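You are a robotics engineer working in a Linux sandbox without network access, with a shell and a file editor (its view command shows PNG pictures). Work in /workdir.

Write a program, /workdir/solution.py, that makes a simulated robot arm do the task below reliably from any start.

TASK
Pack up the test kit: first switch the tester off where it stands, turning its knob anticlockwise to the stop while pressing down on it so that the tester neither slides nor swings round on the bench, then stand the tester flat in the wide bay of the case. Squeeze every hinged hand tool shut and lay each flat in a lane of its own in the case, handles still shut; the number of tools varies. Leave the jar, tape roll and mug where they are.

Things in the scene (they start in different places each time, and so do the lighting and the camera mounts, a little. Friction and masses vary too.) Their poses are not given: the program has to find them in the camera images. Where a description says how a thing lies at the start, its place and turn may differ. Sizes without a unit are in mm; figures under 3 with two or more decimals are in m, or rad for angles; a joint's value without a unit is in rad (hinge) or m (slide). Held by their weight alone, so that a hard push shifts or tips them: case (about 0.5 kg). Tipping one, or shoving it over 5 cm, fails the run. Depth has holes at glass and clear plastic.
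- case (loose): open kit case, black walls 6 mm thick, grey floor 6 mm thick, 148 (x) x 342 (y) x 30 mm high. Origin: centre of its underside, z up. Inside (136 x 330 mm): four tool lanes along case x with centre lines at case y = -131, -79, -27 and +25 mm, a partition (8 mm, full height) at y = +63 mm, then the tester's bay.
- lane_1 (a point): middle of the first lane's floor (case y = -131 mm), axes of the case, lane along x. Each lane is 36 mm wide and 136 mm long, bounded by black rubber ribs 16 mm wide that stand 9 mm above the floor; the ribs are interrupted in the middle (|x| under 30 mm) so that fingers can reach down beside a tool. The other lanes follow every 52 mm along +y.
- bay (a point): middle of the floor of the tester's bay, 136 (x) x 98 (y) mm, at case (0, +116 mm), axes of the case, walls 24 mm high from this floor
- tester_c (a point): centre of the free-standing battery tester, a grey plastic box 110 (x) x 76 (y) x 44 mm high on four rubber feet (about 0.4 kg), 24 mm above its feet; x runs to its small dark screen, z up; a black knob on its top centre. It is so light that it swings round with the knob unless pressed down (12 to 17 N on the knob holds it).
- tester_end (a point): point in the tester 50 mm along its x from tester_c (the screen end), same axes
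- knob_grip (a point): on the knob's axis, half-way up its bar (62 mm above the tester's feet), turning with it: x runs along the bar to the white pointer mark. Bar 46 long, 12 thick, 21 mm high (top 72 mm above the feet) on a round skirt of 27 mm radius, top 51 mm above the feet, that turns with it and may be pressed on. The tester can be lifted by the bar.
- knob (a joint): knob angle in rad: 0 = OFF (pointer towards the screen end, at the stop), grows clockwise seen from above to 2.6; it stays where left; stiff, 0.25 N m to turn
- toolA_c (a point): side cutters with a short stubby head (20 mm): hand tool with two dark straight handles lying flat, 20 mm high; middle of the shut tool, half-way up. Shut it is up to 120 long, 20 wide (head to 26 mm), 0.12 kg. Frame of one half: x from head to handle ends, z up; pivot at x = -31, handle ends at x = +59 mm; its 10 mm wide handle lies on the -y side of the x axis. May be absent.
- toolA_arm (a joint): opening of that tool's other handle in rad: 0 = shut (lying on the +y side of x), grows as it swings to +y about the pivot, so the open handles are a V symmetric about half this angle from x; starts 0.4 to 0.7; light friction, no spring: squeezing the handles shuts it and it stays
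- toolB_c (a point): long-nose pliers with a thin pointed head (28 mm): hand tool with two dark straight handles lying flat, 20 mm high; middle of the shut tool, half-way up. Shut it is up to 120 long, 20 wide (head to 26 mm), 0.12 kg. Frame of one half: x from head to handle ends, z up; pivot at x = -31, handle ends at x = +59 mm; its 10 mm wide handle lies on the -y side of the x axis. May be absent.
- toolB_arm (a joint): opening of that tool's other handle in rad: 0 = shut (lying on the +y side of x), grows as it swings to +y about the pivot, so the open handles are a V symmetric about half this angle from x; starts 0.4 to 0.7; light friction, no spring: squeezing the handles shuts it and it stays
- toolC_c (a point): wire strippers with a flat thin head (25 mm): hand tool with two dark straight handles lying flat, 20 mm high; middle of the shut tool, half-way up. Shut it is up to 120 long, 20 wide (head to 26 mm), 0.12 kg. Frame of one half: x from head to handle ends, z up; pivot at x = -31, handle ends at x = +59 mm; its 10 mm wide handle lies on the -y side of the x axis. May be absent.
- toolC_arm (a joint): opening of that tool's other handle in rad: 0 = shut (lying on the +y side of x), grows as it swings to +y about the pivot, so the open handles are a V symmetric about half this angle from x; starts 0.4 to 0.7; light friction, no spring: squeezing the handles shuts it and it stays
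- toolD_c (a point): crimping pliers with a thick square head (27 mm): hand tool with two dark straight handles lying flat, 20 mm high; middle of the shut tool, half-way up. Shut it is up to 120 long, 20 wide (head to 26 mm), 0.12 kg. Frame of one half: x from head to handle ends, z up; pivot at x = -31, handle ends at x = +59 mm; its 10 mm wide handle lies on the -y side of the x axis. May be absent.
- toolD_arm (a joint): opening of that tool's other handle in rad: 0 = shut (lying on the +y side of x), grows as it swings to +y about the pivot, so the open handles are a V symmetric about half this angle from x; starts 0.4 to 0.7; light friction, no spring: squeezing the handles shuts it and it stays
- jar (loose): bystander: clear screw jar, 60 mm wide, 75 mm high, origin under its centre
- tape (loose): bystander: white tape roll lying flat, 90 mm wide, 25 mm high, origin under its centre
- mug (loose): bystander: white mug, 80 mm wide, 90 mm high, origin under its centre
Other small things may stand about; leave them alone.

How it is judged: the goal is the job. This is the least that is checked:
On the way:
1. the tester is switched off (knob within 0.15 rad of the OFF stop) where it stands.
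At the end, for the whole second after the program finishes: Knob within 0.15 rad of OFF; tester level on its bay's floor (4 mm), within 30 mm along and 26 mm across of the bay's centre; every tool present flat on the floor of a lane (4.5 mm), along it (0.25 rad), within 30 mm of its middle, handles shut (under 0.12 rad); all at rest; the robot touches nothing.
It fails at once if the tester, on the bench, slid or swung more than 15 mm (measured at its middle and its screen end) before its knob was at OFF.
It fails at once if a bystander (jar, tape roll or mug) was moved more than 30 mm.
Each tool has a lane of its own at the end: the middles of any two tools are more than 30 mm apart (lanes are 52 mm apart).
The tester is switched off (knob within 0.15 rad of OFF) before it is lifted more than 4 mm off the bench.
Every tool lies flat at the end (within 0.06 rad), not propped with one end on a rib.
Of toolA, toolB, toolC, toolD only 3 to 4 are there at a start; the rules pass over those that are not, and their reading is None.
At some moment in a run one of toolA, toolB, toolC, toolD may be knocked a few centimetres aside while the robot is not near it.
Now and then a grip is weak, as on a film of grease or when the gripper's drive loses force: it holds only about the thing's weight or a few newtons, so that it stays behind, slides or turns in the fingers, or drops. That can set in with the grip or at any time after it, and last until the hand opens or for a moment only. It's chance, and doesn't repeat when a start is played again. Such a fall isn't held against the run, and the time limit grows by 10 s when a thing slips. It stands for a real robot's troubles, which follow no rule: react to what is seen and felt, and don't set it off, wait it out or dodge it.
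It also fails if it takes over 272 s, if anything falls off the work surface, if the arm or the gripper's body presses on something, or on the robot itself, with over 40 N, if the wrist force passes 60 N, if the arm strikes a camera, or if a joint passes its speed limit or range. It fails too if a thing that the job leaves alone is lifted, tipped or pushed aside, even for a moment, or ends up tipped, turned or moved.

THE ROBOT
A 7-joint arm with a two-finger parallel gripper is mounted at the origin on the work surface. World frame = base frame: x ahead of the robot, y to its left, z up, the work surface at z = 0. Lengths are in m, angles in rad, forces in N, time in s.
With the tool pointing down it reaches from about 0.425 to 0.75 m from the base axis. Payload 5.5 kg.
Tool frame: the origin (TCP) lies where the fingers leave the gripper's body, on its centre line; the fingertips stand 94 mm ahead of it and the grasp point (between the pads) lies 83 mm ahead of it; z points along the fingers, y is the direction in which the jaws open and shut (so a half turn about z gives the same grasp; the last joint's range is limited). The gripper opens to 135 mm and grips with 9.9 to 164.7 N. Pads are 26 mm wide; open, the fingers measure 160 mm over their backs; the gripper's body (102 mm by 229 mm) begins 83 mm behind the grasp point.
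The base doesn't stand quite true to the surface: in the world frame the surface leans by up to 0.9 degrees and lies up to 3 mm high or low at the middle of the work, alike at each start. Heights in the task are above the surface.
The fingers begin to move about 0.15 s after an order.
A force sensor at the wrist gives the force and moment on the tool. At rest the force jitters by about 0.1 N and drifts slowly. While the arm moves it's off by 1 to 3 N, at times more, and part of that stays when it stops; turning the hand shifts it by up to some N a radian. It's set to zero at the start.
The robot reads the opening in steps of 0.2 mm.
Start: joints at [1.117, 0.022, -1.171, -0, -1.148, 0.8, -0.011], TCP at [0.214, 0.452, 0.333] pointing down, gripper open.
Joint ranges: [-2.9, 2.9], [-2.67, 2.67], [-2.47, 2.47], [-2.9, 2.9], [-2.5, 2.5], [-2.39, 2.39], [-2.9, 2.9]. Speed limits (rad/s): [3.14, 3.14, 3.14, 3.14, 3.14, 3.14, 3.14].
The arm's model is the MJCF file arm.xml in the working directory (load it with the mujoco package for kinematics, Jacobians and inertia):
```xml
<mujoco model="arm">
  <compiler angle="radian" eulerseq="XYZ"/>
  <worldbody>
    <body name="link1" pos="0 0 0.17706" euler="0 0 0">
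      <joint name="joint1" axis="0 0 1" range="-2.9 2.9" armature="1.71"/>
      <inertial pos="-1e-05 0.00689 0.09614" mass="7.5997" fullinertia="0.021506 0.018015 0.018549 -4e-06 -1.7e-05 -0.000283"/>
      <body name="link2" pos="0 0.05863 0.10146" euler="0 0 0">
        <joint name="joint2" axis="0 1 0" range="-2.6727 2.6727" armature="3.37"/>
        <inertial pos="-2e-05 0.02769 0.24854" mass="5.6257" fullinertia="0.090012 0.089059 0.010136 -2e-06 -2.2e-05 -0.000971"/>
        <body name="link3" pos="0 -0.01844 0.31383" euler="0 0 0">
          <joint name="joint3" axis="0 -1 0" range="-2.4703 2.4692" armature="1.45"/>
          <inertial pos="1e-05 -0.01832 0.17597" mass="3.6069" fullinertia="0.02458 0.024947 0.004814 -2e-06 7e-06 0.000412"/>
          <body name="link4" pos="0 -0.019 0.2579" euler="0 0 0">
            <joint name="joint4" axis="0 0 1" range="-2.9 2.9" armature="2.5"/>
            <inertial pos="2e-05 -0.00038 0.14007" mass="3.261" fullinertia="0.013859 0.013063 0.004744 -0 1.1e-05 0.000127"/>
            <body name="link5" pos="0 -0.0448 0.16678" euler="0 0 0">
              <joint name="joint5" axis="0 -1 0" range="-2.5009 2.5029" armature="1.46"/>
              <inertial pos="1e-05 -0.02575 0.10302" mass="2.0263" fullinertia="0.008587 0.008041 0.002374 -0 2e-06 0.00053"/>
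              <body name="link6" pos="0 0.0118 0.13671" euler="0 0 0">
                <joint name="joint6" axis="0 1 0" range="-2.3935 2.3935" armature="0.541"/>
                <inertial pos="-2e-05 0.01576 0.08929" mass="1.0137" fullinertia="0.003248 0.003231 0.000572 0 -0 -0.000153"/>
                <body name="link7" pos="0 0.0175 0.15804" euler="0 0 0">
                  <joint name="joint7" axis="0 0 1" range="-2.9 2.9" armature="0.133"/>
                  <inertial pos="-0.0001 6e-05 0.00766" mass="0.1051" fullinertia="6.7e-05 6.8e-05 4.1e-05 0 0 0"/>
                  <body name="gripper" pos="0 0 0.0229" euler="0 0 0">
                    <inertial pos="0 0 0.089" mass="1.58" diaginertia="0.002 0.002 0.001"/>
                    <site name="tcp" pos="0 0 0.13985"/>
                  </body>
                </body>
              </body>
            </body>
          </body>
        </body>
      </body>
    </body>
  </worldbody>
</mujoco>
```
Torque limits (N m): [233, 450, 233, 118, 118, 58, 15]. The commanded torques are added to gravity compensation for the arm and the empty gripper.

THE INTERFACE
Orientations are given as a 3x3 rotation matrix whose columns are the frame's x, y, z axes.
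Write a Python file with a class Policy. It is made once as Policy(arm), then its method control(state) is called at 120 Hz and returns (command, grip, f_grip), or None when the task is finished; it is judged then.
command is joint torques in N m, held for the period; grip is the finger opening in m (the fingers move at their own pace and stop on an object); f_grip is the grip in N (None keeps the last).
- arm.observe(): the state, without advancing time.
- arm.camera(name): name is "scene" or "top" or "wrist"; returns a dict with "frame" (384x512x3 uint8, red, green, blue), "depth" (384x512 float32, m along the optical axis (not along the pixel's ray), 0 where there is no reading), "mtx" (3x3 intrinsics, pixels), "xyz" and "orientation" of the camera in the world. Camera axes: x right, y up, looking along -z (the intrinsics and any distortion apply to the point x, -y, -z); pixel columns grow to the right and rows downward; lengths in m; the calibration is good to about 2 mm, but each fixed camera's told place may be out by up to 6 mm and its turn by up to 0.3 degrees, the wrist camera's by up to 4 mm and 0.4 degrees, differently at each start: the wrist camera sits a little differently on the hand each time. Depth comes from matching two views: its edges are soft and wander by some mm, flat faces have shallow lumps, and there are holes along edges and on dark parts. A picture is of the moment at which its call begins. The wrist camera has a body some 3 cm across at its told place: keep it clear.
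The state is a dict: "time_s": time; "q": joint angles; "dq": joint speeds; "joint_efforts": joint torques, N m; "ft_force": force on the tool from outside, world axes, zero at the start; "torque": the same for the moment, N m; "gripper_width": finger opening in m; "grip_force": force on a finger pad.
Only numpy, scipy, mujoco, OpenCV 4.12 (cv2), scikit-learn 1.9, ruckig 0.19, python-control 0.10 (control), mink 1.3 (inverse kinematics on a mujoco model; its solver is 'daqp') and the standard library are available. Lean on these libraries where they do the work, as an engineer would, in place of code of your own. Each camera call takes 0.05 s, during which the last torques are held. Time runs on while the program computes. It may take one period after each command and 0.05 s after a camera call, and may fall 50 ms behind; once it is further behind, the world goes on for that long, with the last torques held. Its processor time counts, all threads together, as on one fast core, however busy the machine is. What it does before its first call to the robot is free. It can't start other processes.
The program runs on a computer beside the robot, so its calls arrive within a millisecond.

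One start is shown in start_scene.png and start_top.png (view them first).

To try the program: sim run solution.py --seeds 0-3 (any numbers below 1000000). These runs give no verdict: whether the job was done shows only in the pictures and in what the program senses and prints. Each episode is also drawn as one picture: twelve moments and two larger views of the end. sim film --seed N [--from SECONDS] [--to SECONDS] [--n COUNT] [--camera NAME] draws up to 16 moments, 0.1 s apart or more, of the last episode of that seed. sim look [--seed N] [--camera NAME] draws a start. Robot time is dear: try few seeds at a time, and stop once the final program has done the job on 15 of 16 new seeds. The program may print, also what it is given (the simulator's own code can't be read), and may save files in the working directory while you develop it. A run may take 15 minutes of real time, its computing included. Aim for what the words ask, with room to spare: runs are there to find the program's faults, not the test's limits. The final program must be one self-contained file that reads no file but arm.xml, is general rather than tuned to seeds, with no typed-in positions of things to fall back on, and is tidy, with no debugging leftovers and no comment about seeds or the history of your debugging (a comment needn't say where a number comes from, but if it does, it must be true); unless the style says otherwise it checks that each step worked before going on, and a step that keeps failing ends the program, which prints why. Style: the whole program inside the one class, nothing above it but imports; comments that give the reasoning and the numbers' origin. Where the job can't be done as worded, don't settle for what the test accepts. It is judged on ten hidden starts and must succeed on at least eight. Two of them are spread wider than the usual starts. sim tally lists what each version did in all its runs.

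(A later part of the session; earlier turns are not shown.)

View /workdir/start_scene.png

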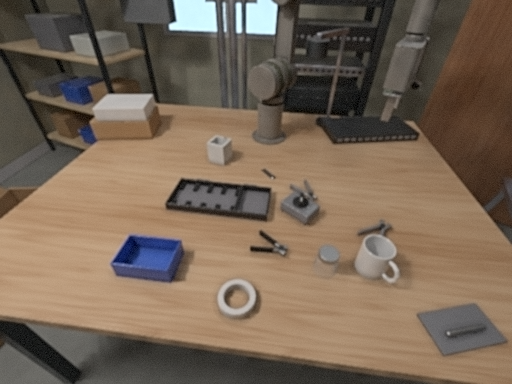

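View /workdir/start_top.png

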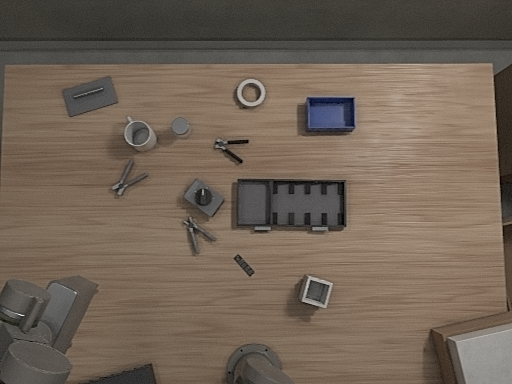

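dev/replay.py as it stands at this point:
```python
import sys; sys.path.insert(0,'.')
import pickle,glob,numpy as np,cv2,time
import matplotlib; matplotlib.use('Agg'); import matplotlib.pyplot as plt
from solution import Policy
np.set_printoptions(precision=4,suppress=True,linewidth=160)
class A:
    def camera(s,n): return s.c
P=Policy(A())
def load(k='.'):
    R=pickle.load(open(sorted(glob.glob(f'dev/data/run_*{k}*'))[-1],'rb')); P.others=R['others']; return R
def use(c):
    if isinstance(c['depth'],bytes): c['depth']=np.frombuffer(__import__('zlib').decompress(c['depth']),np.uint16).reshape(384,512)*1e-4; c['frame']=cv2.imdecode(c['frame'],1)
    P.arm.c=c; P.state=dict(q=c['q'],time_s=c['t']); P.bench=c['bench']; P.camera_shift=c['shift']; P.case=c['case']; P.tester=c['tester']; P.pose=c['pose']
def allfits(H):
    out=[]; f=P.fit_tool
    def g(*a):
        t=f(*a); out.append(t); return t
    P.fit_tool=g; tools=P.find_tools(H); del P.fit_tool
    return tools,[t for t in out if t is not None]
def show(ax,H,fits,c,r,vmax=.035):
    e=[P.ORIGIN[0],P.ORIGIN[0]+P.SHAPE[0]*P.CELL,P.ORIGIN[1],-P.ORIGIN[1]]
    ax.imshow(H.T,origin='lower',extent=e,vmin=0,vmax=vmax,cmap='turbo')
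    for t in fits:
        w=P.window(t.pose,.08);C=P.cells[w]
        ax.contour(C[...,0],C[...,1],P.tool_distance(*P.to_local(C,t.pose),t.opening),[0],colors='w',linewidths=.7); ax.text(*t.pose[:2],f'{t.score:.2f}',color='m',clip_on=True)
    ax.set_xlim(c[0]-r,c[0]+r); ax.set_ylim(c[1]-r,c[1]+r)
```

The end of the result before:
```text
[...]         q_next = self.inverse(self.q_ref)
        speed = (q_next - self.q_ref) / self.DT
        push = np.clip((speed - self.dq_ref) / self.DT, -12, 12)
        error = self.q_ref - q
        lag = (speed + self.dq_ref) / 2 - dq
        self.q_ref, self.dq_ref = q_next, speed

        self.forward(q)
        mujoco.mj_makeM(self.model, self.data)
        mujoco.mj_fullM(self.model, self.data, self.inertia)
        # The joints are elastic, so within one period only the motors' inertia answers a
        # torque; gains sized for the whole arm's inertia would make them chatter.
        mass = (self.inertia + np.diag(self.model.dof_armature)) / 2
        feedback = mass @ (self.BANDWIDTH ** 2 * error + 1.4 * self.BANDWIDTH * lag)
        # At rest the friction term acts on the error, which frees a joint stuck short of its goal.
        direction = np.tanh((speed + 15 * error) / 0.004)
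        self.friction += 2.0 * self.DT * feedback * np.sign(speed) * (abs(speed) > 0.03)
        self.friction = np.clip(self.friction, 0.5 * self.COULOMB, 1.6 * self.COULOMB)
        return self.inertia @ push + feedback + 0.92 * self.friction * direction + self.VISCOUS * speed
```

```bash
cd /workdir; cat > dev/v9.py <<'EOF'
from replay import *
P.say=lambda *a:None
fig,A=plt.subplots(2,2,figsize=(16,11))
for a,(k,tt) in zip(A,[('9061',69),('0271',129)]):
    R=load(k); S=R['shots']; c=min(S,key=lambda c:abs(c['t']-tt)); use(c)
    H=P.height_map(P.bench_points()[0]); tools,fits=allfits(H); print([(round(float(t.score),3),t.on_side,np.round(P.to_local(t.pose,P.case),3),round(float(t.pose[2]),2)) for t in fits])
    t=[t for t in tools if t.on_side]; t=t[0] if t else tools[0]
    show(a[0],H,[t],t.pose,.1); x,y=P.to_local(P.cells,t.pose); m=(abs(x)<.085)&(abs(y)<.007); a[1].plot(x[m],H[m],'.')
plt.tight_layout();plt.savefig('m.png',dpi=80)
EOF
python dev/v9.py
```

View /workdir/m.png

```bash
cd /workdir; sed -n '/def stow_tools/,/def survey/p' solution.py
```

```bash
cd /workdir; sed -n '/def survey/,/def case_heights/p' solution.py
```

```text
[(0.993, False, array([-0.003, -0.132]), 6.24), (0.993, False, array([-0.003, -0.132]), 6.24), (0.981, False, array([ 0.001, -0.079]), 3.1), (0.981, False, array([ 0.001, -0.079]), 3.1), (0.989, False, array([-0.005, -0.132]), -0.05), (0.981, False, array([ 0.001, -0.079]), 3.09), (0.981, False, array([ 0.001, -0.079]), 9.38), (0.981, False, array([ 0.001, -0.079]), 9.38), (0.993, False, array([-0.003, -0.132]), 6.24), (0.993, False, array([-0.003, -0.132]), 6.24), (0.954, False, array([ 0.011, -0.079]), 3.08), (0.989, False, array([-0.008, -0.132]), 6.23), (1.0, True, array([-0.021, -0.079]), 6.23)]
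[(0.997, False, array([ 0.001, -0.026]), 3.11), (0.997, False, array([ 0.001, -0.026]), 3.11), (0.981, False, array([ 0.   , -0.079]), 3.1), (0.981, False, array([ 0.   , -0.079]), 3.1), (0.997, False, array([ 0.001, -0.026]), 3.11), (0.979, False, array([ 0.001, -0.079]), 3.1), (0.981, False, array([ 0.   , -0.079]), 9.38), (0.981, False, array([ 0.   , -0.079]), 9.38), (0.997, False, array([ 0.001, -0.026]), 9.39), (0.997, False, array([ 0.001, -0.026]), 9.39), (0.99, False, array([-0.003, -0.027]), 6.25), (0.99, False, array([-0.003, -0.027]), 6.25), (0.971, False, array([-0.   , -0.079]), 6.23), (0.971, False, array([-0.   , -0.079]), 6.23), (1.0, True, array([-0.021, -0.079]), 6.24)]
```

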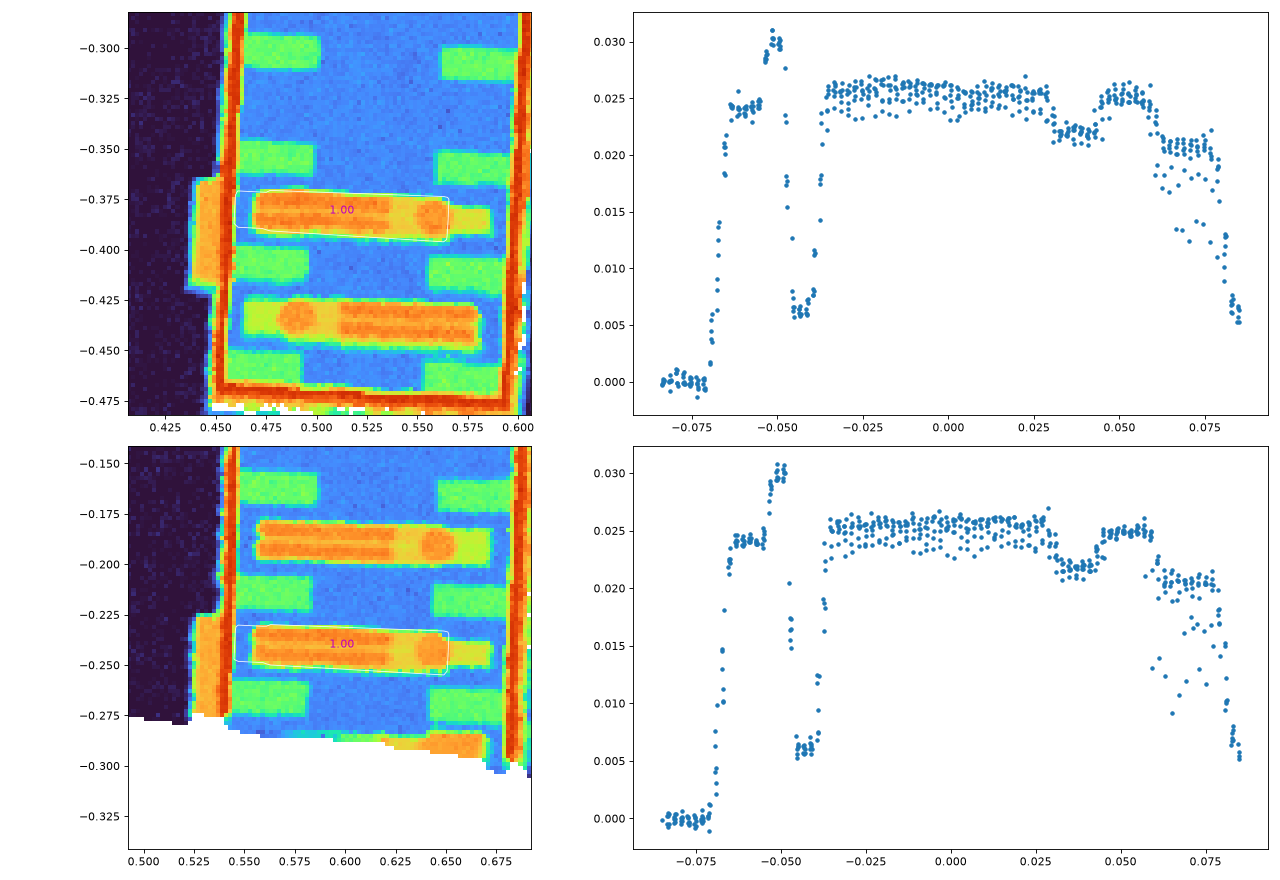

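```text
    def stow_tools(self, loose):
        """Works off stray tools in the case first, then those on the bench."""
        surveyed = False
        for _ in range(4 + 2 * self.TRIES):
            packed, stray = self.sort_tools(self.find_tools(self.heights, self.case[:2], 0.27))
            loose = stray + [t for t in loose if not self.near_case(t.pose)]
            if not loose and len(packed) < 4 and not surveyed:
                # There may be a fourth, or a dropped one: search the whole bench.
                yield from self.survey()
                loose = [t for t in self.find_tools(self.heights) if not self.near_case(t.pose)]
                surveyed = True
            if not loose:
                if len(packed) < 3:
                    raise RuntimeError(f"only {len(packed)} tools are to be found")
                return self.say(f"{len(packed)} tools lie shut in their lanes")

            # Take one that the fingers have room for; that may free its neighbours.
            loose.sort(key=lambda t: (self.plan_tool_grasp(t).cost > 1, not self.near_case(t.pose)))
            tool = yield from self.look_at_tool(loose.pop(0))
            if tool is None:
                surveyed = False
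                continue
            lanes = [y for y in self.LANES if y not in packed]
            if not lanes:
                raise RuntimeError("no lane is free")
            delivered = yield from (self.right_tool(tool) if tool.on_side else self.pack_tool(tool, lanes))
            yield from self.rise(self.CLOSE_Z)
            if not delivered:
                xy = self.pose[:2].copy()
                yield from self.look(xy, self.pose[3], self.WIDE_Z)
                found = self.find_tools(self.heights, xy, 0.2)
                loose = found + [t for t in loose
                                 if all(np.linalg.norm(t.pose[:2] - f.pose[:2]) > 0.03 for f in found)]
                surveyed = False
            if delivered or self.near_case(self.pose, 0.15):
                yield from self.look_at_case()
        raise RuntimeError("the tools will not stay in their lanes")

    def sort_tools(self, tools):
        """Returns the lanes that hold a well laid tool, and other tools in or at the case."""
        packed, stray = [], []
        for tool in tools:
            if not self.near_case(tool.pose):
                continue
            x, y = self.to_local(tool.pose, self.case)
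            lane = min(self.LANES, key=lambda centre: abs(centre - y))
            # A tool with one end on a rib stands up to 9 mm higher.
            good = (abs(x) < 0.022 and abs(y - lane) < 0.011 and tool.opening < 0.09 and not tool.on_side
                    and abs(self.wrap(tool.pose[2] - self.case[2], np.pi)) < 0.18
                    and abs(tool.highest - self.FLOOR - self.TOOL_TOP) < 0.003)
            if good and lane not in packed:
                packed.append(lane)
            else:
                stray.append(tool)
                self.say(f"a tool lies badly at case ({x:.3f}, {y:.3f}): open {tool.opening:.2f} rad, "
                         f"{1e3 * tool.highest:.0f} mm high")
        return packed, stray

    def look_at_tool(self, tool):
        """Looks again just before the grasp, as the tool may have been knocked aside."""
        for _ in range(3):
            xy = tool.pose[:2]
            yield from self.look(xy, self.tool_yaw(tool), self.CLOSE_Z)
            found = self.find_tools(self.heights, xy, 0.12)
            found = [t for t in found if not self.near_case(t.pose) or self.sort_tools([t])[1]]
            if not found:
                break
            tool = min(found, key=lambda t: np.linalg.norm(t.pose[:2] - xy))
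            if np.linalg.norm(tool.pose[:2] - xy) < 0.025:
                return tool
            self.say("the tool has moved")
        return self.say("the tool is not where it was")

    def tool_yaw(self, tool):
        """Handles towards the camera if the wrist allows: they show best how it is held."""
        free = self.free_yaw(tool.pose)
        turn = self.wrap(tool.pose[2] - free, 2 * np.pi)
        return free + (turn if abs(turn) < self.WRIST_RANGE - 0.2 else self.wrap(turn, np.pi))

    def plan_tool_grasp(self, tool):
        """Chooses the place along the handles, the opening and the depth of the fingers."""
        window = self.window(tool.pose, 0.14)
        heights = self.despeckle(self.heights[window])
        x, y = self.to_local(self.cells[window], tool.pose)
        beside = self.tool_distance(x, y, tool.opening) > 0.004
        half_pad, half = self.FINGER[0] / 2, tool.opening / 2
        plans = []
        # The gap in the ribs leaves the 26 mm pads 17 mm either way of the middle. A grip
        # further out only serves to fetch a hemmed-in tool to a free place.
        for along in (0.0, -0.005, 0.005, -0.010, 0.010, -0.025, 0.025, -0.035, 0.04):
            span = (self.PIVOT + along + half_pad) * np.tan(half) + 0.010 / np.cos(half)
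            if along < -0.02:  # the pads reach the head, 26 mm wide and gaping like the handles
                span = max(span, 0.013 + 0.02 * np.tan(half))
            top = tool.top + tool.slope * along
            # The body is 102 by 229 mm; keep it 10 mm over a mug.
            body = heights[(abs(x - along) < 0.06) & (abs(y) < 0.125)].max() + 0.010 - self.TIP
            for room in (0.009, 0.006, 0.004):
                under = (beside & (abs(x - along) < half_pad + 0.003) & (abs(y) > span)
                         & (abs(y) < span + room + self.FINGER[1] + 0.003))
                free = top - max(heights[under].max() + 0.002, body)
                depth = min(free, 0.016)
                # Less than 8 mm of pad on the handles is no hold.
                cost = (30 * abs(along) + 40 * (0.009 - room) + 40 * (0.016 - depth)
                        + 2 * (depth < 0.008))
                plans.append(SimpleNamespace(cost=cost, along=along, top=top, width=2 * (span + room),
                                             depth=max(depth, 0.008), clear=0.007 + max(-free, 0)))
        return min(plans, key=lambda plan: plan.cost)

    def pick_tool(self, tool):
        """Squeezes the tool shut; returns it as a load, or None if that failed."""
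        plan = self.plan_tool_grasp(tool)
        heading = tool.pose[2]
        pitch = np.clip(np.arctan(tool.slope), -0.5, 0.5) if abs(tool.slope) > 0.1 else 0.0
        yaw = self.middle_yaw(tool.pose, heading) if pitch else self.tool_yaw(tool)
        grasp = np.array([*self.from_local((plan.along, 0), tool.pose), plan.top, yaw,
                          pitch * np.sin(heading), -pitch * np.cos(heading)])
        # Shut handles are 20 mm wide; at the 0.12 rad allowed they would be 25 mm at the pads.
        shut = (0.016, 0.0225 if abs(plan.along) < 0.02 else 0.028)
        if not (yield from self.grasp(grasp, -plan.depth, plan.clear, plan.width, shut)):
            return None
        self.erase(self.tool_cells(tool), self.support())
        # Tools are 110 to 118 mm long: with the seen end at 57 mm either end clears the wall.
        # That end is a handle's or a head's, up to 7 mm lower.
        return SimpleNamespace(name="tool", width=self.state["gripper_width"], radius=0.065 + abs(plan.along),
                               hang=self.TOOL_TOP - plan.depth, top=plan.depth - 0.003,
                               half_length=0.057, half_width=0.008, slack=0.0075, shift=0.016,
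                               release=0.032, askew=False)

    def pack_tool(self, tool, lanes):
        load = yield from self.pick_tool(tool)
        if load is None:
            return False
        # Fill the lanes from the far end, passing over any that something lies across.
        rise = self.despeckle(self.heights - self.support()) > 0.01
        goals = [(*self.from_local((0, y), self.case), self.case[2]) for y in lanes]
        goal = min(goals, key=lambda lane: rise[self.inside(lane, 0.06, 0.02)].sum() > 25)
        return (yield from self.deliver(load, np.array([*goal[:2], self.nearest_yaw(goal, goal[2])])))

    def right_tool(self, tool):
        """Rolls over a tool that lies on its side, or first takes it to where that can be done.

        The hand has to lean sideways, so the tool must point at the base, with room for
        the open fingers (80 mm each way) and nothing tall under the leaning hand and camera.
        """
        self.erase(self.tool_cells(tool), self.support())
        spot = self.free_spot(tool.pose, 0.095, 0.21)
        if (np.linalg.norm(spot - tool.pose[:2]) < 0.015
                and abs(self.wrap(tool.pose[2] - self.free_yaw(spot), np.pi)) < 0.3):
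            self.say("rolling a tool off its side")
            yield from self.roll_over(tool)
        else:
            load = yield from self.pick_tool(tool)
            if load is not None:
                yield from self.set_down(load, spot, self.nearest_yaw(spot, self.free_yaw(spot)))

    def roll_over(self, tool):
        """Grips the tool by its two ends and turns it about its long axis."""
        yaw = self.middle_yaw(tool.pose, tool.pose[2] + np.pi / 2)
        jaw_axis = self.hand_axes(yaw)[:2, 1]
        axis = np.array([*tool.pose[:2], tool.top - 0.008])  # 2 mm high, for the pads to clear the bench

        def hand(lean, lift=0.0):
            # The tool's axis runs 7 mm inside that corner of the pads which is lowest at the start.
            axes = self.hand_axes(yaw, *(lean * jaw_axis))
            return np.array([*(axis + axes @ [0.006, 0, 0.007] + [0, 0, lift]), yaw, *(lean * jaw_axis)])

        # 1.3 rad is well past the half right angle from which it falls onto its next face,
        # and leaves the gripper's body 45 mm over the bench.
        first, last = 0.65, -0.65
        self.width = 0.135
        yield from self.move(hand(0, self.CLOSE_Z - 0.02))
        yield from self.move(hand(first, 0.06))
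        yield from self.move(hand(first, 0.025))
        zero = yield from self.wrench_at_rest()
        if not (yield from self.creep(0.025, 0.03, zero, np.array([0, 0, -1]))):
            self.grip = 20.0  # light, so as not to lever the handles apart
            yield from self.fingers(0.0)
            yield from self.move(hand(first, 0.015))
            yield from self.move(hand(last, 0.015))
            zero = yield from self.wrench_at_rest()
            yield from self.creep(0.006, 0.02, zero, np.array([0, 0, -1]))
            self.grip = self.GRIP
            yield from self.fingers(0.135)
        yield from self.move(self.pose + [0, 0, 0.05, 0, 0, 0])
        yield from self.move(hand(0, self.CLOSE_Z - 0.02))

    # ------------------------------------------------------------------ pick and place

    def grasp(self, pose, above, clear, opening, expected):
        """Grips with the tips `above` the given pose, coming slowly from `clear` over it."""
        up = np.r_[-self.hand_axes(*pose[3:])[:, 2], 0, 0, 0]
        self.width = opening
        over = pose + clear * up
        yield from self.move([*over[:2], max(over[2] + 0.02, self.CLOSE_Z - 0.02), *over[3:]])
        yield from self.fingers(opening)
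        yield from self.move(over)
        zero = yield from self.wrench_at_rest()
        if (yield from self.creep(clear - above, 0.03, zero)):
            self.say("the fingers met something on the way down")
        else:
            yield from self.fingers(0.0)
            width, force = self.state["gripper_width"], self.state["grip_force"]
            if expected[0] < width < expected[1] and force > self.GRIP / 2:
                return True
            self.say(f"poor grip: {1e3 * width:.1f} mm, {force:.0f} N")
            yield from self.fingers(opening)
        yield from self.move(over)
        return False

    def deliver(self, load, goal):
        """Carries the gripped load to goal (x, y, yaw) on the case's floor; True if laid there.

        A load that has shifted in the fingers or does not go in is set down on the
        bench, to be gripped afresh.
        """
        bulge, z = self.plan_route(load, goal)
        yield from self.lift(load, z)
        shift = self.check_hold(load)
        if shift is not None:
            yield from self.move([*goal[:2], self.pose[2], goal[2], 0, 0], bulge, load)
            shift = self.check_hold(load)
        if shift is not None:
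            rest = self.FLOOR + load.hang
            # Quickly to 6 mm over the walls or whatever lies there, from there by feel.
            below = max(self.despeckle(self.heights)[self.inside(goal, 0.06, 0.025)].max(), 0.03)
            over = [*self.from_local((-shift, 0), goal), below + 0.006 + load.hang, goal[2], 0, 0]
            yield from self.move(over, load=load)
            yield from self.lower_to(rest, load)
            if not self.dropped(load):
                if self.pose[2] < rest + 0.004:
                    yield from self.let_go(load)
                    return True
                self.say(f"the {load.name} stopped {1e3 * (self.pose[2] - rest):.0f} mm short of the floor")
        spot = self.free_spot(self.pose, load.radius + 0.015, load.radius + 0.03)
        yield from self.set_down(load, spot, self.nearest_yaw(spot, self.pose[3]))
        return False

    def set_down(self, load, spot, yaw):
        if not self.dropped(load):
            self.say(f"setting the {load.name} down on the bench")
            bulge, z = self.plan_route(load, spot)
            # A load that has swung down may hang 50 mm lower than it should.
            yield from self.lift(load, z + 0.05 * load.askew)
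        if not self.dropped(load):
            yield from self.move([*spot, self.pose[2], yaw, 0, 0], bulge, load)
        if not self.dropped(load):
            # The lightest grip lets a load that hangs askew swing flat as it lands.
            self.grip = 10.0 if load.askew else self.GRIP
            yield from self.lower_to(load.hang, load)
        if self.dropped(load):
            self.say(f"the {load.name} slipped out of the fingers")
            self.grip = self.GRIP
        else:
            yield from self.let_go(load)

    def dropped(self, load):
        return self.state["gripper_width"] < load.width - 0.005

    def lift(self, load, z):
        if self.pose[4:].any():  # a load gripped aslant is freed before it is levelled
            yield from self.move(self.pose + [0, 0, 0.03, 0, 0, 0], load=load)
        yield from self.rise(z, load)

    def lower_to(self, rest, load):
        """Lowers the load until it bears on something, slowly where that is expected."""
        zero = yield from self.wrench_at_rest()
        for distance, speed in ((self.pose[2] - rest - 0.004, 0.03), (0.008, 0.008)):
            if (yield from self.creep(distance, speed, zero, load=load)):
                break

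    def let_go(self, load):
        self.grip = self.GRIP
        yield from self.fingers(load.release)
        yield from self.move(self.pose + [0, 0, 0.03, 0, 0, 0])

    def check_hold(self, load):
        """Returns how far the load's middle lies along hand x, or None if it is badly held."""
        if self.dropped(load):
            return None
        points, _ = self.camera_points()
        x, y, height = points[..., 0], points[..., 1], -points[..., 2]
        # The end that sticks out towards the camera, from just beyond the pads.
        seen = (x > 0.02) & (x < 0.1) & (abs(y) < load.half_width) & (abs(height - load.top) < 0.014)
        if seen.sum() > 60:
            end = np.percentile(x[seen], 99) - 0.0015  # less the soft edge
            sag = np.percentile(height[seen & (x > end - 0.02)], 75) - load.top
            shift = end - load.half_length
            if abs(shift) < load.shift and abs(sag) < load.slack:
                return shift
        load.askew = True
        return self.say(f"the {load.name} has shifted in the fingers")

    def plan_route(self, load, goal):
        """Returns the (bulge, fingertip height) of the way on which a fall would do least harm."""
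        heights = self.dilate(self.despeckle(self.heights), load.radius + 0.008)
        others = self.dilate(self.others, load.radius + 0.03) > 0
        routes = []
        for bulge in np.arange(-0.18, 0.181, 0.03):
            path = np.array([self.along(self.pose, [*goal[:2], 0, 0, 0, 0], u, bulge)[:2]
                             for u in np.linspace(0, 1, 40)])
            radii = np.linalg.norm(path, axis=1)
            if abs(bulge) > 0.01 and (radii.min() < min(0.38, radii[0]) or radii.max() > max(0.74, radii[0])):
                continue
            under = self.index(path)
            top = max(heights[under].max(), 0.03)
            cost = top + heights[under].mean() + 0.3 * others[under].mean() + 0.1 * abs(bulge)
            routes.append((cost, bulge, top + 0.016 + load.hang))
        return min(routes)[1:]

    def free_spot(self, xy, room, headroom):
        """The nearest point at mid reach with `room` to anything and `headroom` to tall things."""
        heights = self.despeckle(self.heights)
        cost = np.linalg.norm(self.cells - xy[:2], axis=-1)
        cost += 20 * np.maximum(abs(np.linalg.norm(self.cells, axis=-1) - 0.55) - 0.08, 0)
        # The survey's sector, for beyond it nothing is known.
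        cost += 20 * (abs(np.arctan2(self.cells[..., 1], self.cells[..., 0])) > self.SECTOR)
        for height, wanted in ((0.0035, room), (0.036, headroom)):
            distance = self.CELL * cv2.distanceTransform((heights < height).astype(np.uint8), cv2.DIST_L2, 5)
            cost += 20 * np.maximum(wanted - distance, 0)
        return self.cells[np.unravel_index(cost.argmin(), self.SHAPE)]

    # ------------------------------------------------------------------ looking

    def survey(self):
```

```text
    def survey(self):
        """Maps the ring that the arm reaches; returns a point of the bench from each view."""
        # Held sideways the camera covers 0.6 m of radius and 0.3 m of arc at a time.
        bearings = np.linspace(self.SECTOR, -self.SECTOR, 8) * (1 if self.pose[1] > 0 else -1)
        side = 1 if self.pose[3] > self.free_yaw(self.pose) else -1
        merged, nearest, spots = np.full(self.SHAPE, np.nan), np.full(self.SHAPE, np.inf), []
        self.width = 0.135
        for bearing in bearings:
            xy = 0.6 * np.array([np.cos(bearing), np.sin(bearing)])
            yield from self.move([*xy, self.WIDE_Z, self.free_yaw(xy) + side * np.pi / 2, 0, 0])
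            yield from self.settle()
            points, plane = self.bench_points()
            # The same spot of every picture, so that the camera's errors are the same in all.
            spot = self.from_local((self.AIM, 0), (*xy, self.pose[3]))
            spots.append([*spot, plane @ [*spot, 1]])
            # Each cell is taken from the view that looks most steeply down on it.
            heights, distance = self.height_map(points), np.linalg.norm(self.cells - spot, axis=-1)
            better = np.isfinite(heights) & (distance < nearest)
            merged[better], nearest[better] = heights[better], distance[better]
        self.update_heights(merged)
        return np.array(spots)

    def look(self, xy, yaw, z):
        """Takes a picture from above xy, updates the height map and returns the points."""
        stand = self.from_local((-self.AIM, 0), (*xy, yaw))
        stand *= np.clip(np.linalg.norm(stand), 0.34, 0.76) / np.linalg.norm(stand)  # within reach
        yield from self.move([*stand, z, yaw, 0, 0])
        yield from self.settle()
        points, _ = self.bench_points()
        self.update_heights(self.height_map(points))
        return points

    def look_at_case(self):
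        """Measures the case afresh, as it is loose, by the tops of its walls."""
        yaw = self.nearest_yaw(self.case, self.case[2])
        points = yield from self.look(self.case[:2], yaw, self.WIDE_Z)
        tops = points[(points[:, 2] > 0.0265) & (points[:, 2] < 0.034), :2][::2]
        pose = self.case
        for gate in (0.02, 0.008, 0.002):
            near = tops[self.wall_distance(*self.to_local(tops, pose)) < gate]
            if len(near) < 300:
                raise RuntimeError("cannot make out the case's walls")
            # 3 mm more than the distance to a wall's face is that to its middle.
            pose = least_squares(lambda p: self.wall_distance(*self.to_local(near, p)) + 0.003,
                                 pose, loss="soft_l1", f_scale=0.003, x_scale=[1, 1, 8], max_nfev=20).x
        self.case = pose

    def camera_points(self):
        """The wrist picture as points in the hand frame (origin at the tips), NaN at holes."""
        picture = self.arm.camera("wrist")
        depth = np.where(picture["depth"] > 0, picture["depth"], np.nan)
        (fx, _, cx), (_, fy, cy), _ = picture["mtx"]
        row, column = np.indices(depth.shape)
        rays = np.stack([(column - cx) / fx, (cy - row) / fy, -np.ones(depth.shape)], axis=-1)
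        tip, axes = self.forward(self.state["q"])
        points = (rays * depth[..., None]) @ (axes.T @ picture["orientation"]).T
        return points + axes.T @ (picture["xyz"] - tip) + self.camera_shift, (tip, axes)

    def bench_points(self):
        """Returns the seen points with z = height over the bench in that view, and its plane."""
        points, (tip, axes) = self.camera_points()
        # Drop the hand itself, with the soft edge around it.
        hand = cv2.dilate((points[..., 2] < 0.005).astype(np.uint8), np.ones((13, 13), np.uint8))
        points = points[(hand == 0) & np.isfinite(points[..., 2])]
        lean = self.bench_axes()
        points = (points @ axes.T + tip - [0, 0, self.bench[2]]) @ lean
        plane = self.fit_plane(points[abs(points[:, 2]) < 0.025])
        if plane is None:
            raise RuntimeError("the wrist camera does not see the bench")
        points[:, 2] -= points[:, :2] @ plane[:2] + plane[2]
        return points, plane

    def fit_plane(self, points):
        """The plane z = p . (x, y, 1) that holds the most points (RANSAC), or None."""
        if len(points) < 500:
            return None
        points = points[self.rng.integers(len(points), size=4000)]
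        terms, z = np.c_[points[:, :2], np.ones(len(points))], points[:, 2]
        triples = self.rng.integers(len(points), size=(80, 3))
        planes = (np.linalg.pinv(terms[triples]) @ z[triples, None])[..., 0]
        plane = planes[(abs(planes @ terms.T - z) < 0.0015).sum(axis=1).argmax()]
        for _ in range(3):
            on = abs(terms @ plane - z) < 0.002  # depth noise is 0.8 mm at this range
            plane = np.linalg.lstsq(terms[on], z[on], rcond=None)[0]
        return plane

    def fit_tester(self, points, xy):
        """Finds the tester's top face and the bar on it, also when it stands aslant.

        knob is the centre of the skirt's top; yaw and bar are headings, good to a half turn.
        """
        points = points[(np.linalg.norm(points[:, :2] - xy, axis=1) < 0.11) & (points[:, 2] > 0.035)]
        points = points[self.others[self.index(points)] == 0]
        plane = self.fit_plane(points)
        if plane is None:
            return None
        lean = self.bench_axes(plane)
        local = (points - [0, 0, plane[2]]) @ lean
        bar = local[abs(local[:, 2] - (self.BAR_TOP - self.TESTER_TOP)) < 0.003, :2]
        if len(bar) < 150:
            return None
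        bar = bar[np.linalg.norm(bar - np.median(bar, axis=0), axis=1) < 0.032]
        centre, heading, length, width = self.fit_rectangle(bar)
        face = local[(abs(local[:, 2]) < 0.002) & (np.linalg.norm(local[:, :2] - centre, axis=1) < 0.07), :2]
        _, yaw, body_length, body_width = self.fit_rectangle(face)
        if max(abs(length - 0.046), abs(width - 0.012), abs(body_length - 0.110), abs(body_width - 0.076)) > 0.01:
            return None
        knob = lean @ [*centre, self.SKIRT - self.TESTER_TOP] + [0, 0, plane[2]]
        tilt = Rotation.from_matrix(lean).as_rotvec()[:2]
        # The knob's range is under a half turn, so the bar's line alone gives its angle.
        angle = 1.3 + self.wrap(yaw - heading - 1.3, np.pi)
        return SimpleNamespace(knob=knob, yaw=yaw, bar=heading, angle=angle,
                               tilt=tilt if np.linalg.norm(tilt) > 0.03 else np.zeros(2))

    @staticmethod
    def fit_rectangle(points):
        """Centre, heading, length and width of the least rectangle round all but stray points."""
        if len(points) < 50:
            return np.zeros(2), 0.0, 0.0, 0.0

        def bounds(angle):
            axes = np.array([[np.cos(angle), -np.sin(angle)], [np.sin(angle), np.cos(angle)]])
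            low, high = np.percentile(points @ axes, [1, 99], axis=0)
            return axes @ (low + high) / 2, high - low

        # The area is least at the true heading; a parabola smooths the pixel steps there.
        rough = min(np.radians(np.arange(0, 90, 2)), key=lambda a: bounds(a)[1].prod())
        steps = np.linspace(-0.05, 0.05, 21)
        a, b, _ = np.polyfit(steps, [bounds(rough + s)[1].prod() for s in steps], 2)
        angle = rough + np.clip(-b / (2 * a), -0.05, 0.05)
        centre, size = bounds(angle)
        return centre, angle + (size[1] > size[0]) * np.pi / 2, size.max(), size.min()

    def find_tools(self, heights, xy=None, radius=None):
        """Finds the tools, open or shut, in what stands above the known things."""
        wanted = self.in_reach()
        if xy is not None:
            wanted &= np.linalg.norm(self.cells - xy, axis=-1) < radius + 0.07
        rise = heights - self.support()
        # A soft step at half a tool's height, where a soft edge crosses the true one.
        mask = np.where(wanted, np.clip((rise - 0.007) / 0.006, 0, 1), np.nan).astype(np.float32)
        fits = [self.fit_tool(mask, heights, guess)
                for score, guess in self.candidates(np.nan_to_num(mask), self.tool_templates, 14)
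                if score > 0.35]
        tools = []
        # Tools score over 0.9, a broad lump 0.5. Of fits to the same cells the best one stands.
        for tool in sorted((t for t in fits if t is not None and t.score > 0.75), key=lambda t: -t.score):
            if all((self.tool_distance(*self.to_local(tool.cells, t.pose), t.opening) < 0.002).mean() < 0.3
                   for t in tools):
                tools.append(tool)
        return [t for t in tools if xy is None or np.linalg.norm(t.pose[:2] - xy) < radius]

    def fit_tool(self, mask, heights, guess, may_flip=True):
        """Refines (x, y, heading, opening); the pose is the middle, x along the V's bisector."""
        maps, window = (mask, heights), self.window(guess, 0.09)
        cells, mask, heights = self.cells[window], mask[window], heights[window]

        def distance(params, where):
            return self.tool_distance(*self.to_local(where, params), params[3])

        def misfit(params):
            return 0.5 - 0.5 * np.tanh(distance(params, cells[used]) / 0.002) - mask[used]

        params = np.array(guess)
        for margin in (0.01, 0.005):
            # Heads differ from tool to tool, so only what lies behind the pivot counts.
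            behind = self.to_local(cells, params)[0] > -self.PIVOT
            used = behind & np.isfinite(mask) & (distance(params, cells) < margin)
            if used.sum() < 200:
                return None
            params = least_squares(misfit, params, x_scale=[1, 1, 20, 20], max_nfev=15).x
        gap, (x, y) = distance(params, cells), self.to_local(cells, params)
        core, halo = gap < -0.001, (gap > 0.003) & (gap < 0.008) & (x > -self.PIVOT + 0.015)
        grips = (gap < -0.002) & (x > -0.005) & (x < 0.052) & (mask > 0.9)
        if grips.sum() < 30:
            return None
        slope, top = np.polyfit(x[grips], heights[grips], 1)
        pose, on_side = params[:3], False
        if params[3] < 0.2:
            # A shut tool has much the same outline both ways round and on its side. Its
            # ends give its middle; the notch at its neck tells the rest.
            spine = x[(abs(y) < 0.006) & (mask > 0.3)]
            places = np.arange(0, 0.08, 0.002)
            ends = [min((p for p in places if not (abs(side * spine - p) < 0.002).any()), default=0.06)
                    for side in (-1, 1)]
            middle = (ends[1] - ends[0]) / 2
            centre = self.from_local((middle, 0), pose)
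            notch = self.find_notch(x - middle, y, heights)
            if notch is None:
                pose, top, on_side = np.array([*centre, pose[2]]), top + slope * middle, True
            elif notch > 0 and may_flip:
                return self.fit_tool(*maps, [*centre, pose[2] + np.pi, 0.0], False)
        score = np.nan_to_num(mask[core]).mean() - np.nan_to_num(mask[halo]).mean() / 2
        return SimpleNamespace(pose=pose, opening=max(params[3], 0.0), on_side=on_side, top=top, slope=slope,
                               highest=np.nanpercentile(heights[core], 93), cells=cells[core], score=score)

    @staticmethod
    def find_notch(x, y, heights):
        """Where along a shut tool its neck is, or None if the tool lies on its side.

        Measured: lying flat, the neck between pivot and handles is 13 mm long and 3.5 mm
        lower than both; on its side the tool's crest runs straight through.
        """
        places = np.arange(-0.044, 0.045, 0.002)
        strip = (abs(y) < 0.007) & np.isfinite(heights)
        slices = [heights[strip & (abs(x - place) < 0.0025)] for place in places]
        crest = np.array([np.percentile(cut, 75) if len(cut) else np.nan for cut in slices])
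        if np.isnan(crest).mean() > 0.3:
            return 0.0  # too many holes to tell, and most tools lie flat
        crest -= places * np.nanmedian(crest[5:] - crest[:-5]) / 0.010
        depth = np.nan_to_num(np.minimum(crest[12:], crest[:-12]) - crest[6:-6])
        return places[6:-6][depth.argmax()] if depth.max() > 0.0017 else None

    def template(self, distance, half_size, angle, *shape):
        """A kernel on double cells: mean inside the shape less mean in a band round it."""
        n = int(half_size / (2 * self.CELL))
        cells = 2 * self.CELL * (np.indices((2 * n + 1, 2 * n + 1)).transpose(1, 2, 0) - n)
        gap = distance(*self.to_local(cells, (0, 0, angle)), *shape)
        inner, band = np.clip(0.5 - gap / 0.004, 0, 1), (gap > 0.005) & (gap < 0.012)
        return (inner / inner.sum() - band / band.sum()).astype(np.float32)

    def candidates(self, mask, templates, count):
        """The best matches of the templates, as (score, [x, y, *template's parameters])."""
        small = cv2.resize(mask, None, fx=0.5, fy=0.5, interpolation=cv2.INTER_AREA)
        column, row, width, height = cv2.boundingRect((small > 0).astype(np.uint8))
        if width == 0:
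            return [(0.0, None)]
        small = small[row:row + height, column:column + width]
        scores = np.array([cv2.filter2D(small, -1, kernel, borderType=cv2.BORDER_CONSTANT)
                           for _, kernel in templates])
        best, found = scores.max(axis=0), []
        for _ in range(count):
            i, j = np.unravel_index(best.argmax(), best.shape)
            xy = self.ORIGIN + 2 * self.CELL * np.array([row + i + 0.5, column + j + 0.5])
            found.append((best[i, j], np.array([*xy, *templates[scores[:, i, j].argmax()][0]])))
            cv2.circle(best, (int(j), int(i)), 8, -1.0, -1)  # 32 mm: nearer is the same thing
        return found

    # ------------------------------------------------------------------ shapes and maps

    @staticmethod
    def box_distance(x, y, half_x, half_y):
        """Signed distance to a box's outline (square-cornered), negative inside."""
        return np.maximum(abs(x) - half_x, abs(y) - half_y)

    def wall_distance(self, x, y):
        """Signed distance to the case's walls and partition, in its frame."""
        return np.minimum(abs(self.box_distance(x, y, 0.071, 0.168)),
                          np.maximum(abs(y - 0.063), abs(x) - 0.071)) - 0.003

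    def tool_distance(self, x, y, opening):
        """Signed distance to two 10 mm handles and the stub of a head that all tools have."""
        x, y = x + self.PIVOT, abs(y)
        cos, sin = np.cos(opening / 2), np.sin(opening / 2)
        # A shut pair has no inner edges; the term in the opening fades them out.
        inner = 0.005 * np.exp(-(opening / 0.05) ** 2)
        handle = self.box_distance(x * cos + y * sin - self.HANDLE / 2, y * cos - x * sin - 0.005 + inner,
                                   self.HANDLE / 2, 0.005 + inner)
        return np.minimum(handle, self.box_distance(x + 0.003, y, 0.013, 0.009))

    def case_heights(self):
```

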